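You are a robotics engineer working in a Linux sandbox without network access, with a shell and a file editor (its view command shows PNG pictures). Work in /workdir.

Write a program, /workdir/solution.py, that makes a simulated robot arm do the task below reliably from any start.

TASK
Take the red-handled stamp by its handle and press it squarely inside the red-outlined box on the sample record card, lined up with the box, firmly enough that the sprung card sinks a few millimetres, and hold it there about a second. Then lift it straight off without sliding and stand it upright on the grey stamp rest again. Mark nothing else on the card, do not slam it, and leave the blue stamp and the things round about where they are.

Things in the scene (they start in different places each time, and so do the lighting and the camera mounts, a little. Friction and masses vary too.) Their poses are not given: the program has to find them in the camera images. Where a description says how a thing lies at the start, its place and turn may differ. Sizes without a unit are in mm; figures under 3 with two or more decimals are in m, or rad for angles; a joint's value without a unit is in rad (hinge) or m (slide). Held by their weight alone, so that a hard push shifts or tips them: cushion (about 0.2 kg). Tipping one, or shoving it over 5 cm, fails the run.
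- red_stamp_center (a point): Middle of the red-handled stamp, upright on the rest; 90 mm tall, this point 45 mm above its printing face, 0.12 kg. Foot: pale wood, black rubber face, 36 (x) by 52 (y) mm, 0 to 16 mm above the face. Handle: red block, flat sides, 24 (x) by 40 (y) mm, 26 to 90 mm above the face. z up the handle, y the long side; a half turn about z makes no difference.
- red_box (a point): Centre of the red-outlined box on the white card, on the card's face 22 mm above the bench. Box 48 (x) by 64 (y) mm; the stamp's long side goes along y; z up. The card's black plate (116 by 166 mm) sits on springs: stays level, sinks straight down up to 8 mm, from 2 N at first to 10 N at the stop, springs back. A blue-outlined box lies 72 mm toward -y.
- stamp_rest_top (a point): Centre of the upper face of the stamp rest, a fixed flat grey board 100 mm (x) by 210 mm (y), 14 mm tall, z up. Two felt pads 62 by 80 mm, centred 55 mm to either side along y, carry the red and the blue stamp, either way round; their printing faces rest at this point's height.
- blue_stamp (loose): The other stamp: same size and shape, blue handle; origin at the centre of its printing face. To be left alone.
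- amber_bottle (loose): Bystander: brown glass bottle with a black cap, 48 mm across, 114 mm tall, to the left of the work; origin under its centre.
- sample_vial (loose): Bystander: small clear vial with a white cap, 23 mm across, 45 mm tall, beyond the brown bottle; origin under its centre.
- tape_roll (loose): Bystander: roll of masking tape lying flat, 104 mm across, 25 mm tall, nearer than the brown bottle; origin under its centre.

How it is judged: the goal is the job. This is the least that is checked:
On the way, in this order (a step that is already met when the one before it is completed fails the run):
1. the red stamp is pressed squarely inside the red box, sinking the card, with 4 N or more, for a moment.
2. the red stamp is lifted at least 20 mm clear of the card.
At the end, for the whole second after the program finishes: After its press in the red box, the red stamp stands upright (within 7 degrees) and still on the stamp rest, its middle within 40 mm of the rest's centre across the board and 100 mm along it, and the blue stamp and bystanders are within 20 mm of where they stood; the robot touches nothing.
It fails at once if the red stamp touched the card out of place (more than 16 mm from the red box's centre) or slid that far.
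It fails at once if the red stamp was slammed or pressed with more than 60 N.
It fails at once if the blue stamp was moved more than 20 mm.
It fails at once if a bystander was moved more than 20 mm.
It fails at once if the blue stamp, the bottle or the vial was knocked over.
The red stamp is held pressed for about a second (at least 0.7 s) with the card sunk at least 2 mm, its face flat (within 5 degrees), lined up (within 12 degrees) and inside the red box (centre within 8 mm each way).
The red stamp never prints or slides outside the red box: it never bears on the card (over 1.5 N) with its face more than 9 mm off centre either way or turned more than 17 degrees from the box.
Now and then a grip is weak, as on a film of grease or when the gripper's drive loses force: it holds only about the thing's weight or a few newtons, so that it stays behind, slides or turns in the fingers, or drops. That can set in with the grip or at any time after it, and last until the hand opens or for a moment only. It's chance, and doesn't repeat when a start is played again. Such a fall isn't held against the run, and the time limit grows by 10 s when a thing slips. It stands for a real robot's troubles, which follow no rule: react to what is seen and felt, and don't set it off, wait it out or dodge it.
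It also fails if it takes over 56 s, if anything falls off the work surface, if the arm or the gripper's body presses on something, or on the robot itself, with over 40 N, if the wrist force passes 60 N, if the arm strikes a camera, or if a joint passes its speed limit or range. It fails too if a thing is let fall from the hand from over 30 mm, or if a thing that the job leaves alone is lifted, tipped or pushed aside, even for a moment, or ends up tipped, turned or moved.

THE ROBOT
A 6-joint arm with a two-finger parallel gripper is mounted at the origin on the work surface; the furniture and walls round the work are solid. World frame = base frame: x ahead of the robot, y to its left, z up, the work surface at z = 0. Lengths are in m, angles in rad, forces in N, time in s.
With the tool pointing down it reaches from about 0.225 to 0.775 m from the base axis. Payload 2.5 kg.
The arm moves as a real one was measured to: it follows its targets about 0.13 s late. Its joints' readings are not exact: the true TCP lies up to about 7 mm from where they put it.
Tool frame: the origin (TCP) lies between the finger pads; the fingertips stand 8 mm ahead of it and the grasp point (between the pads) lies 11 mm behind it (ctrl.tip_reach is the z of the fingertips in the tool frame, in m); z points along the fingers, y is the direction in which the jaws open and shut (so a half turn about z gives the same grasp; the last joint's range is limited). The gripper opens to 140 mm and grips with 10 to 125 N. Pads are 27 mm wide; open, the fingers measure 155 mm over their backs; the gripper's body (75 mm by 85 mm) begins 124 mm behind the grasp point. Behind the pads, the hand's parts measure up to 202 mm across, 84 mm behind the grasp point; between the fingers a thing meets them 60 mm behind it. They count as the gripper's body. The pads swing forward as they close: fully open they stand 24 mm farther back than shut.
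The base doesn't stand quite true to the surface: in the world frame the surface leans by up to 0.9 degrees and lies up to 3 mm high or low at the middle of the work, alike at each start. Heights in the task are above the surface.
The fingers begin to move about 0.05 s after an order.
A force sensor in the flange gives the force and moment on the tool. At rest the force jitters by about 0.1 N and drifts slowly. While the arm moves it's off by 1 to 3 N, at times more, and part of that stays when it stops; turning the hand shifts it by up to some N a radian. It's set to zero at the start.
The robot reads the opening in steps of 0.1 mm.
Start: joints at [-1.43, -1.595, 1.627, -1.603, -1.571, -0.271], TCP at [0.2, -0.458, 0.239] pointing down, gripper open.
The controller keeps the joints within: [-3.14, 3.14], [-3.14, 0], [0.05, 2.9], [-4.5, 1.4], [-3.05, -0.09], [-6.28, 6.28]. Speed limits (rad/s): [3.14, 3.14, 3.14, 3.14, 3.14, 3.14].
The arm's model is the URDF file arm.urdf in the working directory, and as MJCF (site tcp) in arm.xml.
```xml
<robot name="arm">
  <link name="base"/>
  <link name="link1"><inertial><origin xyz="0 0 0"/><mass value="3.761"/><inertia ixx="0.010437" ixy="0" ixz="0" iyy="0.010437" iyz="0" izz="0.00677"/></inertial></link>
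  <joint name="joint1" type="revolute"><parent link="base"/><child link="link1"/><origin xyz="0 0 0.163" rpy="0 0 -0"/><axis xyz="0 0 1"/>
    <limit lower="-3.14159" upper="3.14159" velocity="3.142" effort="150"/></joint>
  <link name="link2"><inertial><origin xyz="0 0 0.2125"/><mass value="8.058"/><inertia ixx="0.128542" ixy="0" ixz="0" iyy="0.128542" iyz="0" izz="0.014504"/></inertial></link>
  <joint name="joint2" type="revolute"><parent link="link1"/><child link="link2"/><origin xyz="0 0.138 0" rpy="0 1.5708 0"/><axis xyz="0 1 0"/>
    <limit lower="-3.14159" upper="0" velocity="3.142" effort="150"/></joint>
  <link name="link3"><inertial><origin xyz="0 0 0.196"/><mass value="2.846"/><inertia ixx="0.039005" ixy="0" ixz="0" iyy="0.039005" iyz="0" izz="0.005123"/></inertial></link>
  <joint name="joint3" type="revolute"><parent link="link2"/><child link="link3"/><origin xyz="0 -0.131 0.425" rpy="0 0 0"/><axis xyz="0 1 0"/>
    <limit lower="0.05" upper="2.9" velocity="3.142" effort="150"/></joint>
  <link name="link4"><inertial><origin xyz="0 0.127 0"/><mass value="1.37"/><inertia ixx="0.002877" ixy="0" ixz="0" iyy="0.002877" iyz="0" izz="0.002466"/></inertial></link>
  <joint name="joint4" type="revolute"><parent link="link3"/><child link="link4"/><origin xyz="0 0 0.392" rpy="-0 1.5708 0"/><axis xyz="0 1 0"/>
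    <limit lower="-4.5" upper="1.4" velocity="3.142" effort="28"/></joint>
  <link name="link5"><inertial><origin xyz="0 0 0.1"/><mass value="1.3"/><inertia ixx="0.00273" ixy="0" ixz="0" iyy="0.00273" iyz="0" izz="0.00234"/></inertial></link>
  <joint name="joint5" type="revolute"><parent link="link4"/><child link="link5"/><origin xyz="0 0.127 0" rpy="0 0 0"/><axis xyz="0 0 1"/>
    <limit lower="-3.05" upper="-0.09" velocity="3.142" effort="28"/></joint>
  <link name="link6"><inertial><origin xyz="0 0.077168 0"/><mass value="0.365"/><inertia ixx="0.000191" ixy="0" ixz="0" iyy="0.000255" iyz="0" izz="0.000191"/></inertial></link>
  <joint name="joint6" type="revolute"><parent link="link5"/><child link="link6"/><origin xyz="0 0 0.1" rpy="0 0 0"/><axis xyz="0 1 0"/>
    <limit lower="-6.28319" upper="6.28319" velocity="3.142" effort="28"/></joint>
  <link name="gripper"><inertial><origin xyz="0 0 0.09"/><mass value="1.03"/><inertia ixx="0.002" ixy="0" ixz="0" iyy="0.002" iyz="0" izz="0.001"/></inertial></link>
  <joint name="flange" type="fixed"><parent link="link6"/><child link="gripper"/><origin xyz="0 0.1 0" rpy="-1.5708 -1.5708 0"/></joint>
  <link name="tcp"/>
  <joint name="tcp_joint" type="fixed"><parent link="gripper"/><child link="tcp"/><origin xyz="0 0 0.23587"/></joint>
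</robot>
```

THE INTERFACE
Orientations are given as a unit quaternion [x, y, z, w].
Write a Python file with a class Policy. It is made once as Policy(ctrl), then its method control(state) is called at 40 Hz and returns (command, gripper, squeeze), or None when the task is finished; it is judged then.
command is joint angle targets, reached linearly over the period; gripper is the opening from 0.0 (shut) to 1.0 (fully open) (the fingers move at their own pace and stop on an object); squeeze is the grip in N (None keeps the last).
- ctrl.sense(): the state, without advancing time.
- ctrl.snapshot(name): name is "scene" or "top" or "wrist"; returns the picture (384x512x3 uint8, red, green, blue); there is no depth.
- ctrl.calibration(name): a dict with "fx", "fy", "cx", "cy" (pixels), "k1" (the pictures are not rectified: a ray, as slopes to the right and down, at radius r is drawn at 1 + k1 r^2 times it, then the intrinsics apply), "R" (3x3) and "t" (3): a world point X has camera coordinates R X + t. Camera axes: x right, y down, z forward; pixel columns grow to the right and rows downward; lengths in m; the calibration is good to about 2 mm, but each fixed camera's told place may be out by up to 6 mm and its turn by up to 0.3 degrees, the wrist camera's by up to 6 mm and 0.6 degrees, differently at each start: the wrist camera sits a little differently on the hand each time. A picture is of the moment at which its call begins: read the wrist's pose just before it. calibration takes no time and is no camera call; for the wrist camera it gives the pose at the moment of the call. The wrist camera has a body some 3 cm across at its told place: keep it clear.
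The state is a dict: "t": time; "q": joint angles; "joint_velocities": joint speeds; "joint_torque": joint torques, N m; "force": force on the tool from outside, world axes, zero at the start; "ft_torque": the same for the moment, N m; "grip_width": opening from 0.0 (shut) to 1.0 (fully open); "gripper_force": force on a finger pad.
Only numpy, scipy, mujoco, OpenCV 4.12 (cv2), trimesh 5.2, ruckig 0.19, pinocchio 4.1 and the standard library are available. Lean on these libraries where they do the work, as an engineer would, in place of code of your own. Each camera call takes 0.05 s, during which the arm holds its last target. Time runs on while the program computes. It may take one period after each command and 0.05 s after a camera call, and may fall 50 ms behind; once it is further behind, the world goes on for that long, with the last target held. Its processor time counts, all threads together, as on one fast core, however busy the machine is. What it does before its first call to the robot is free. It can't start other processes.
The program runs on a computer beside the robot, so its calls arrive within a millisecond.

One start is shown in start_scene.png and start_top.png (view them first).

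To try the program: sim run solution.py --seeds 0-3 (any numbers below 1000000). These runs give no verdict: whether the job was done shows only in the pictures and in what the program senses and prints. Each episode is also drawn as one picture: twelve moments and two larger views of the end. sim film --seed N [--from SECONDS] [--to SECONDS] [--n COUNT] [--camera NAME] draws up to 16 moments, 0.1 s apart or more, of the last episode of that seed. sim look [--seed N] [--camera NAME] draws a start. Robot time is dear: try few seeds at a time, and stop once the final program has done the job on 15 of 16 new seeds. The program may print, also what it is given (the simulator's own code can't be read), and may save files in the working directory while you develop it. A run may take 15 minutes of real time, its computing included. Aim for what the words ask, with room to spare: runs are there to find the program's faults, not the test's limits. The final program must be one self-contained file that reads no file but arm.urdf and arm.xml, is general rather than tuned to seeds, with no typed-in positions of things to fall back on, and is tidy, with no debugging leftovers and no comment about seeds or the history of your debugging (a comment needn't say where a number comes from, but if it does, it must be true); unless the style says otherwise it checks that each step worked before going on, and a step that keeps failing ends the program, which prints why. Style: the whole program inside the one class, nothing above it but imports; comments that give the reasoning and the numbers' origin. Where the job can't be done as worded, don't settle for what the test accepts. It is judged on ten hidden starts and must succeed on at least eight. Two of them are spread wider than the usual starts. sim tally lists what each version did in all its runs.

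```bash
cd /workdir; ls -la; cat arm.xml; sim --help; nproc
```

View /workdir/start_scene.png

View /workdir/start_top.png

```text
total 472
drwxr-xr-x  3 agent agent   4096 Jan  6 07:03 .
drwxr-xr-x 23 root  root    4096 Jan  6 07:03 ..
-rw-r--r--  1 agent agent   2854 Jan  1  1970 arm.urdf
-rw-r--r--  1 agent agent   1910 Jan  1  1970 arm.xml
drwxr-xr-x  2 agent agent   4096 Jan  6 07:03 pics
-rw-r--r--  1 agent agent 184224 Jan  1  1970 start_scene.png
-rw-r--r--  1 agent agent 275516 Jan  1  1970 start_top.png
<mujoco model="arm">
  <compiler angle="radian" eulerseq="XYZ"/>
  <worldbody>
    <body name="link1" pos="0 0 0.163" euler="0 0 -0">
      <joint name="joint1" axis="0 0 1" range="-3.14159 3.14159" armature="2.92"/>
      <inertial pos="0 0 0" mass="3.761" fullinertia="0.010437 0.010437 0.00677 0 0 0"/>
      <body name="link2" pos="0 0.138 0" euler="0 1.5708 0">
        <joint name="joint2" axis="0 1 0" range="-3.14159 0" armature="2.93"/>
        <inertial pos="0 0 0.2125" mass="8.058" fullinertia="0.128542 0.128542 0.014504 0 0 0"/>
        <body name="link3" pos="0 -0.131 0.425" euler="0 0 0">
          <joint name="joint3" axis="0 1 0" range="0.05 2.9" armature="2.59"/>
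          <inertial pos="0 0 0.196" mass="2.846" fullinertia="0.039005 0.039005 0.005123 0 0 0"/>
          <body name="link4" pos="0 0 0.392" euler="-0 1.5708 0">
            <joint name="joint4" axis="0 1 0" range="-4.5 1.4" armature="0.304"/>
            <inertial pos="0 0.127 0" mass="1.37" fullinertia="0.002877 0.002877 0.002466 0 0 0"/>
            <body name="link5" pos="0 0.127 0" euler="0 0 0">
              <joint name="joint5" axis="0 0 1" range="-3.05 -0.09" armature="0.299"/>
              <inertial pos="0 0 0.1" mass="1.3" fullinertia="0.00273 0.00273 0.00234 0 0 0"/>
              <body name="link6" pos="0 0 0.1" euler="0 0 0">
                <joint name="joint6" axis="0 1 0" range="-6.28319 6.28319" armature="0.292"/>
                <inertial pos="0 0.077168 0" mass="0.365" fullinertia="0.000191 0.000255 0.000191 0 0 0"/>
                <body name="gripper" pos="0 0.1 0" euler="-1.5708 -1.5708 0">
                  <inertial pos="0 0 0.090" mass="1.03" diaginertia="0.002 0.002 0.001"/>
                  <site name="tcp" pos="0 0 0.23587"/>
                </body>
              </body>
            </body>
          </body>
        </body>
      </body>
    </body>
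  </worldbody>
</mujoco>usage: sim [-h] {run,look,film,tally} ...

positional arguments:
  {run,look,film,tally}

options:
  -h, --help            show this help message and exit
4
```

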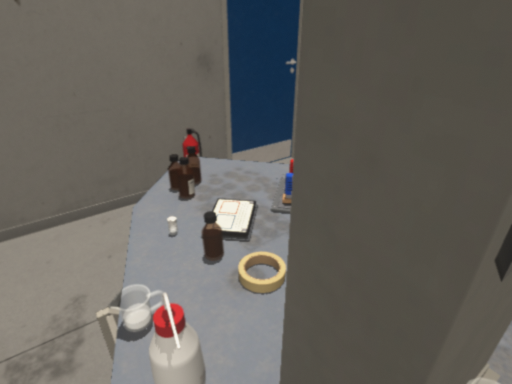

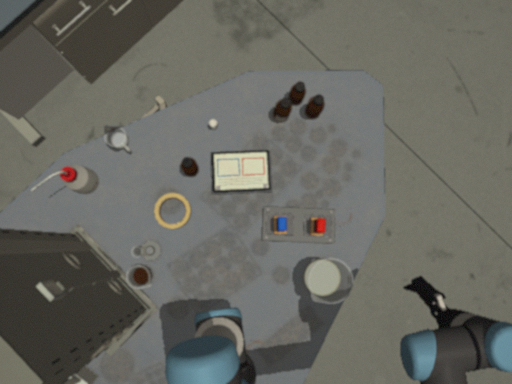

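```bash
cd /workdir; for c in run look film tally; do sim $c --help; done; for s in 1 2 3 4; do sim look --seed $s --camera top; done; sim look --seed 1 --camera wrist; sim look --seed 1; ls pics; python3 -c "import cv2, mujoco; print(cv2.__version__)"
```

```text
usage: sim run [-h] [--seeds SEEDS] [--film] program

positional arguments:
  program

options:
  -h, --help     show this help message and exit
  --seeds SEEDS
  --film
usage: sim look [-h] [--seed SEED] [--camera CAMERA]

options:
  -h, --help       show this help message and exit
  --seed SEED
  --camera CAMERA
usage: sim film [-h] [--seed SEED] [--from START] [--to STOP] [--n N]
                [--camera CAMERA]

options:
  -h, --help       show this help message and exit
  --seed SEED
  --from START
  --to STOP
  --n N
  --camera CAMERA
usage: sim tally [-h] [program]

positional arguments:
  program

options:
  -h, --help  show this help message and exit
picture: /workdir/pics/look_1.png
picture: /workdir/pics/look_2.png
picture: /workdir/pics/look_3.png
picture: /workdir/pics/look_4.png
picture: /workdir/pics/look_5.png
picture: /workdir/pics/look_6.png
look_1.png
look_2.png
look_3.png
look_4.png
look_5.png
look_6.png
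4.12.0
```

```bash
cd /workdir; python3 -c "
import cv2,numpy as np
a=[cv2.imread(f'pics/look_{i}.png') for i in range(1,7)]
print([x.shape for x in a])
a=[cv2.resize(x,(768,576)) for x in a]
cv2.imwrite('m.png',np.vstack([np.hstack(a[i:i+2]) for i in (0,2,4)]))"
```

View /workdir/m.png

```text
[(384, 512, 3), (384, 512, 3), (384, 512, 3), (384, 512, 3), (384, 512, 3), (384, 512, 3)]
```

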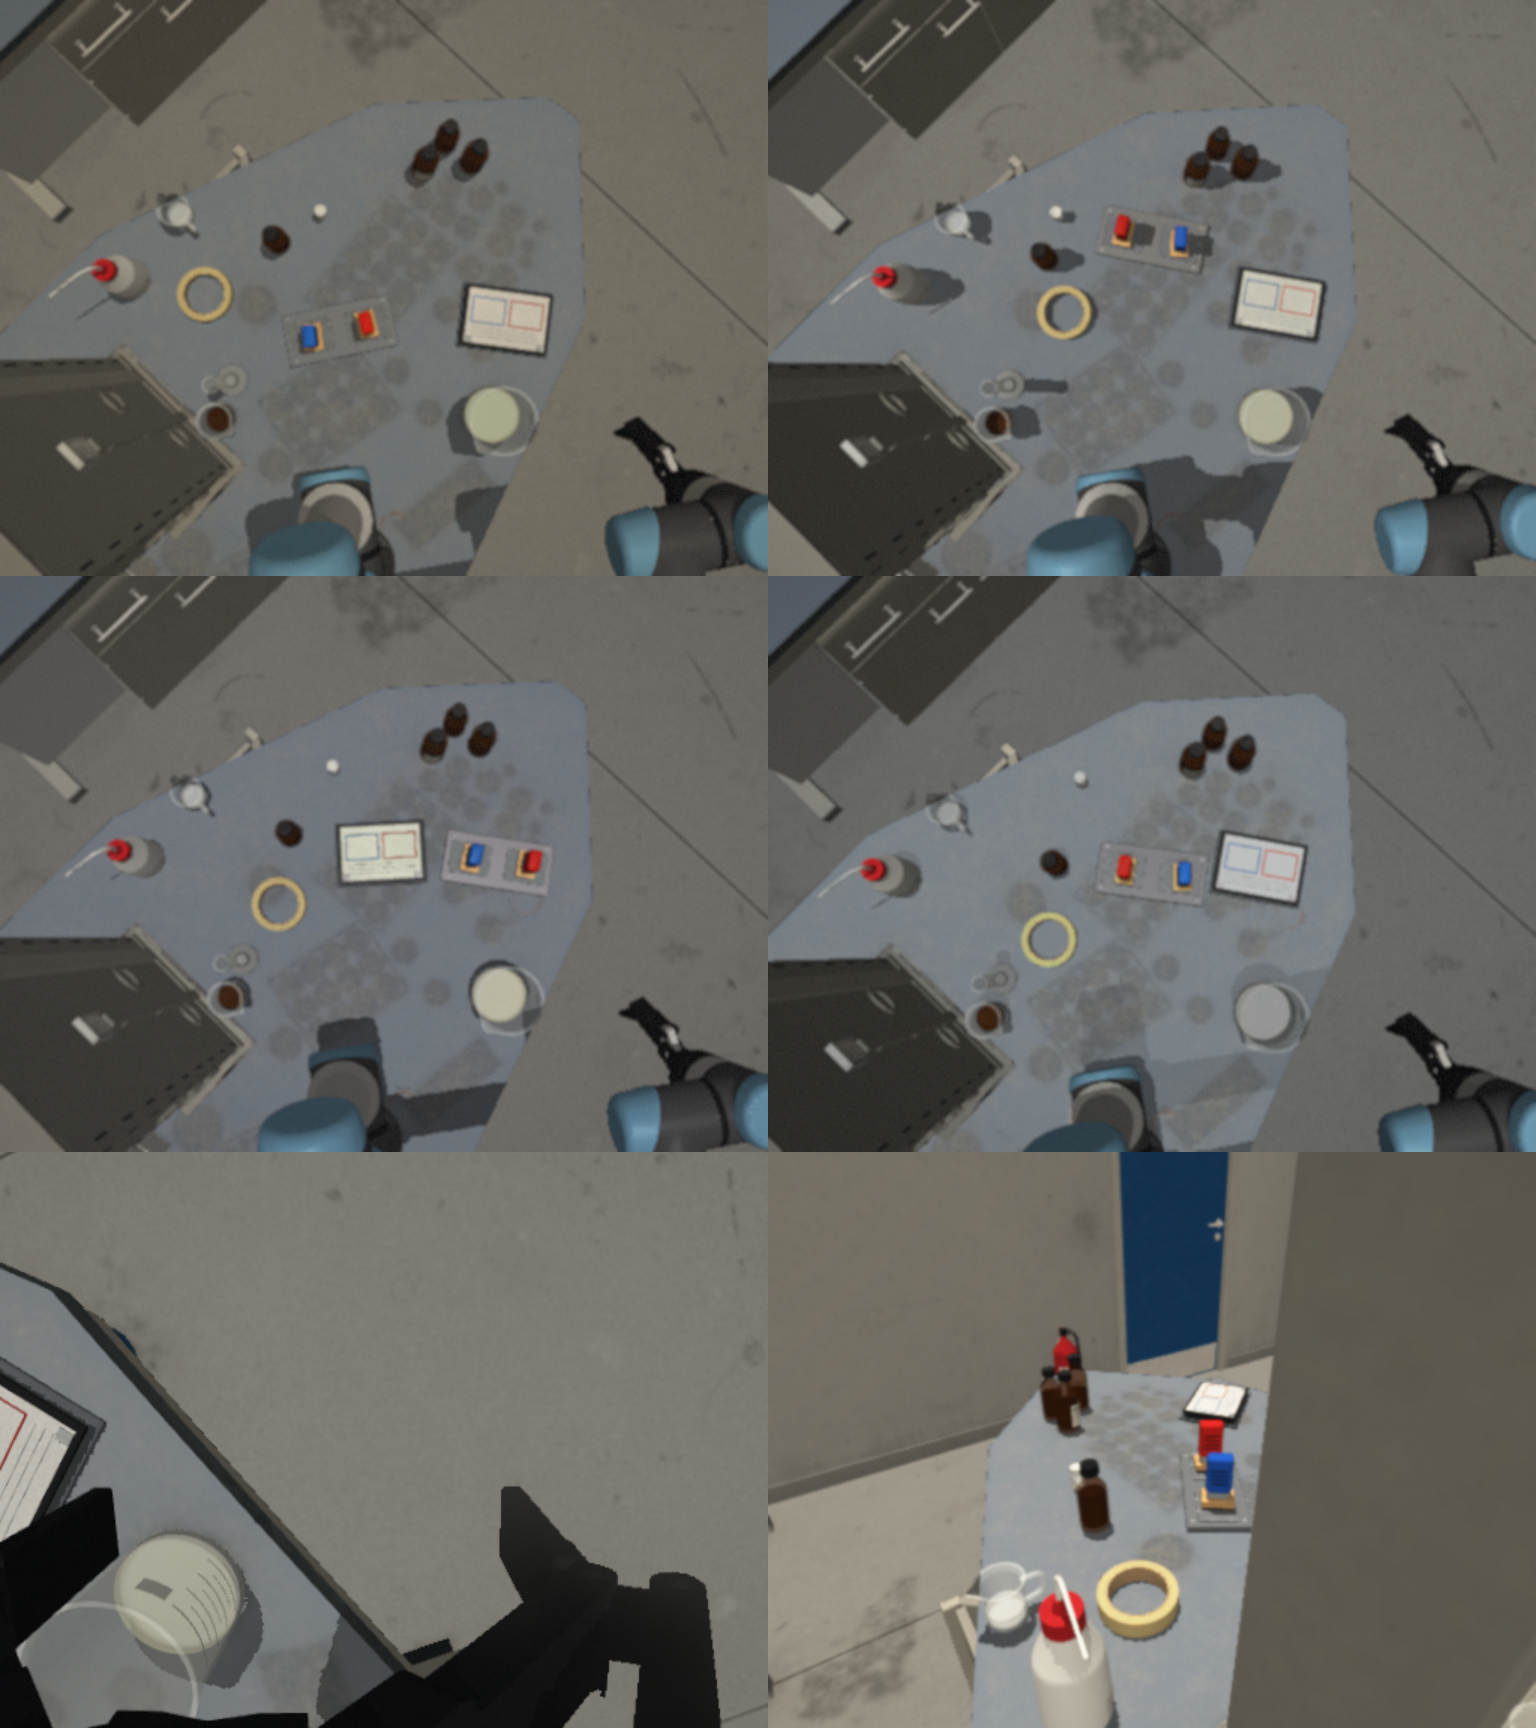

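```bash
cd /workdir; mkdir -p dbg; cat > probe.py <<'E'
import numpy as np, cv2, pickle, mujoco, time
class Policy:
    def __init__(s,ctrl):
        s.c=ctrl
        np.set_printoptions(precision=4,suppress=True)
        print([a for a in dir(ctrl) if a[0]!='_'], ctrl.tip_reach)
        st=ctrl.sense(); print(st)
        m=mujoco.MjModel.from_xml_path('arm.xml'); d=mujoco.MjData(m); d.qpos[:]=st['q']; mujoco.mj_kinematics(m,d)
        R=d.site_xmat[0].reshape(3,3); p=d.site_xpos[0]; print(p,R)
        out={}
        for n in ('top','scene','wrist'):
            k=ctrl.calibration(n); print(n,k, 'pos',-np.array(k['R']).T@k['t'])
            out[n]=(ctrl.snapshot(n),k)
        print('cam in tool',R.T@(-np.array(k['R']).T@k['t']-p)); print(R.T@np.array(k['R']).T)
        pickle.dump(out,open(f'dbg/start_{time.time():.2f}.pkl','wb'))
    def control(s,st): return None
E
sim run probe.py --seeds 1-2; ls dbg
```

```text
seed 1: ran (1.45 s)
  peaks (forces smoothed over 0.04 s; joint_speed as a share of its limit): {'wrist_N': 0.02, 'joint_speed': 0.0}
  printed:
    ['IKError', 'calibration', 'sense', 'snapshot', 'tip_reach'] 0.008
    {'t': 0.0, 'q': array([-1.4303, -1.5945,  1.6272, -1.6035, -1.5708, -0.2713]), 'joint_velocities': array([-0.0005,  0.0001, -0.0012,  0.    ,  0.0012,  0.0011]), 'joint_torque': array([  0.2821, -22.5187, -23.6513,  -2.6849,   0.0821,   0.0579]), 'force': array([0., 0., 0.]), 'ft_torque': array([0.0065, 0.0043, 0.0024]), 'gripper_force': 0.0, 'grip_width': 1.0003499999999999}
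    [ 0.2001 -0.4582  0.2392] [[ 0.4003 -0.9164 -0.    ]
     [-0.9164 -0.4003  0.    ]
     [-0.      0.     -1.    ]]
    top {'fx': 475.0167458592666, 'fy': 475.0167458592666, 'cx': 253.79347719797983, 'cy': 196.25100237381662, 'k1': -0.006700867566089395, 'R': array([[-0.0192, -0.9998,  0.0025],
           [-0.9976,  0.019 , -0.0666],
           [ 0.0665, -0.0038, -0.9978]]), 't': array([-0.0423,  0.4997,  1.3376])} pos [ 0.4086 -0.0467  1.368 ]
    scene {'fx': 316.73923719290696, 'fy': 316.73923719290696, 'cx': 260.76322533561597, 'cy': 190.57231262619953, 'k1': -0.019564866039986473, 'R': array([[-0.9848, -0.1735,  0.0093],
           [-0.0974,  0.5071, -0.8564],
           [ 0.1438, -0.8443, -0.5163]]), 't': array([0.5264, 0.1153, 0.7619])} pos [0.42   0.676  0.4872]
    wrist {'fx': 386.7900915591708, 'fy': 386.7900915591708, 'cx': 254.78001021865313, 'cy': 194.41122898255506, 'k1': -0.0664338672385988, 'R': array([[-0.9159, -0.4015,  0.0008],
           [-0.3929,  0.8966,  0.2041],
           [-0.0827,  0.1867, -0.9789]]), 't': array([-0.0249,  0.4625,  0.5621])} pos [ 0.2054 -0.5296  0.4559]
    cam in tool [ 0.0676  0.0238 -0.2167]
    [[ 0.0013 -0.9789 -0.2041]
     [ 1.      0.0012  0.0011]
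     [-0.0008 -0.2041  0.9789]]
seed 2: ran (1.45 s)
  peaks (forces smoothed over 0.04 s; joint_speed as a share of its limit): {'wrist_N': 0.02, 'joint_speed': 0.0}
  printed:
    ['IKError', 'calibration', 'sense', 'snapshot', 'tip_reach'] 0.008
    {'t': 0.0, 'q': array([-1.4303, -1.5945,  1.6272, -1.6035, -1.5708, -0.2713]), 'joint_velocities': array([-0.0006, -0.0006,  0.0005,  0.0005,  0.0007, -0.0008]), 'joint_torque': array([  0.2688, -22.5735, -23.6845,  -2.6953,   0.019 ,  -0.0448]), 'force': array([0., 0., 0.]), 'ft_torque': array([-0.0001,  0.0009,  0.0007]), 'gripper_force': 0.0, 'grip_width': 1.0003499999999999}
    [ 0.2001 -0.4582  0.2392] [[ 0.4003 -0.9164 -0.    ]
     [-0.9164 -0.4003  0.    ]
     [-0.      0.     -1.    ]]
    top {'fx': 475.0167458592666, 'fy': 475.0167458592666, 'cx': 253.79347719797983, 'cy': 196.25100237381662, 'k1': -0.006700867566089395, 'R': array([[-0.0294, -0.9995, -0.0082],
           [-0.9957,  0.03  , -0.0876],
           [ 0.0879,  0.0056, -0.9961]]), 't': array([-0.0312,  0.5177,  1.3572])} pos [ 0.3953 -0.0543  1.397 ]
    scene {'fx': 316.73923719290696, 'fy': 316.73923719290696, 'cx': 260.76322533561597, 'cy': 190.57231262619953, 'k1': -0.019564866039986473, 'R': array([[-0.9868, -0.1614,  0.0164],
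           [-0.0973,  0.5083, -0.8557],
           [ 0.1298, -0.8459, -0.5173]]), 't': array([0.492 , 0.1269, 0.7594])} pos [0.3993 0.6573 0.4933]
    wrist {'fx': 386.7900915591708, 'fy': 386.7900915591708, 'cx': 254.78001021865313, 'cy': 194.41122898255506, 'k1': -0.0664338672385988, 'R': array([[-0.9159, -0.4015,  0.0008],
           [-0.3929,  0.8966,  0.2041],
           [-0.0827,  0.1867, -0.9789]]), 't': array([-0.0249,  0.4626,  0.5621])} pos [ 0.2054 -0.5297  0.4559]
    cam in tool [ 0.0676  0.0238 -0.2167]
    [[ 0.0013 -0.9789 -0.2041]
     [ 1.      0.0012  0.001 ]
     [-0.0008 -0.2041  0.9789]]
2 run
start_1799219071.05.pkl
start_1799219071.22.pkl
```

```bash
cd /workdir; cat > probe.py <<'E'
import numpy as np, cv2, pickle, mujoco, time
from scipy.spatial.transform import Rotation as Ro
class Policy:
    def __init__(s,ctrl):
        s.c=ctrl
        np.set_printoptions(precision=4,suppress=True)
        s.m=mujoco.MjModel.from_xml_path('arm.xml'); s.d=mujoco.MjData(s.m)
        s.st=ctrl.sense(); s.q=s.st['q'].copy(); s.g=1.; s.gen=s.run(); s.out=[]; s.log=[]
    def fk(s,q):
        s.d.qpos[:]=q; mujoco.mj_kinematics(s.m,s.d); mujoco.mj_comPos(s.m,s.d)
        return s.d.site_xpos[0].copy(), s.d.site_xmat[0].reshape(3,3).copy()
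    def ik(s,p,R,q):
        q=q.copy();J=np.zeros((6,6))
        for i in range(20):
            a,B=s.fk(q); e=np.r_[p-a,Ro.from_matrix(R@B.T).as_rotvec()]
            if np.linalg.norm(e)<1e-6:break
            mujoco.mj_jacSite(s.m,s.d,J[:3],J[3:],0); q+=np.linalg.solve(J,e)
        return q
    def R(s,y): return Ro.from_euler('z',y).as_matrix()@np.diag([1,-1,-1.])
    def move(s,p,yaw,T):
        a,A=s.fk(s.q); w=Ro.from_matrix(s.R(yaw)@A.T).as_rotvec(); n=int(T*40)
        for i in range(1,n+1):
            u=i/n;u=u**3*(10-15*u+6*u*u)
            s.q=s.ik(a+u*(np.array(p)-a),Ro.from_rotvec(w*u).as_matrix()@A,s.q); yield
        for i in range(14): yield
    def snap(s,n,tag):
        q=s.c.sense()['q'];k=s.c.calibration(n); im=s.c.snapshot(n); s.out.append((tag,im,k,s.fk(q))); return im,k
    def hit(s,k,uv,z):
        d=np.array(k['R']).T@np.array([(uv[0]-k['cx'])/k['fx'],(uv[1]-k['cy'])/k['fy'],1]); o=-np.array(k['R']).T@k['t']
        return o+d*(z-o[2])/d[2]
    def run(s):
        im,k=s.snap('top','top')
        st=s.hit(k,(366/1.5,324/1.5),.1); cd=s.hit(k,(507/1.5,320/1.5),.022); print(st,cd)
        yield from s.move([.25,-.44,.30],-1.0,.8)
        yield from s.move([cd[0],cd[1],.25],0,1.5); s.snap('wrist','card0')
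        s.g=.5
        yield from s.move([cd[0],cd[1],.13],0,1.); s.snap('wrist','card1')
        yield from s.move([cd[0],cd[1],.13],-1.57,1.4); s.snap('wrist','card2')
        yield from s.move([cd[0],cd[1],.13],-3.1,1.4); s.snap('wrist','card3')
        yield from s.move([cd[0],cd[1],.2],-1.57,1.4); s.snap('wrist','card4')
        yield from s.move([st[0],st[1],.2],0.2,1.5); s.snap('wrist','st0')
        yield from s.move([st[0],st[1],.135],0.2,1); s.snap('wrist','st1');s.snap('scene','sc')
        yield from s.move([st[0],st[1],.135],-1.37,1.4); s.snap('wrist','st2')
        pickle.dump((s.out,s.log),open('dbg/probe.pkl','wb'))
    def control(s,st):
        s.st=st; s.log.append((st,s.q.copy()))
        try: next(s.gen)
        except StopIteration: return None
        return s.q,s.g,40
E
sim run probe.py --seeds 1; python3 -c "
import pickle,cv2,numpy as np
o,l=pickle.load(open('dbg/probe.pkl','rb'))
a=[x[1][...,::-1] for x in o[1:]]
cv2.imwrite('m.png',np.vstack([np.hstack(a[i:i+3]) for i in (0,3,6)]))"
```

View /workdir/m.png

```text
seed 1: ran (16.35 s)
  peaks (forces smoothed over 0.04 s; joint_speed as a share of its limit): {'wrist_N': 0.91, 'joint_speed': 0.65}
  printed:
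    [ 0.4409 -0.0244  0.1   ] [ 0.4453 -0.2895  0.022 ]
seed 1 drawn, picture: /workdir/pics/film_3_1.png
1 run
```

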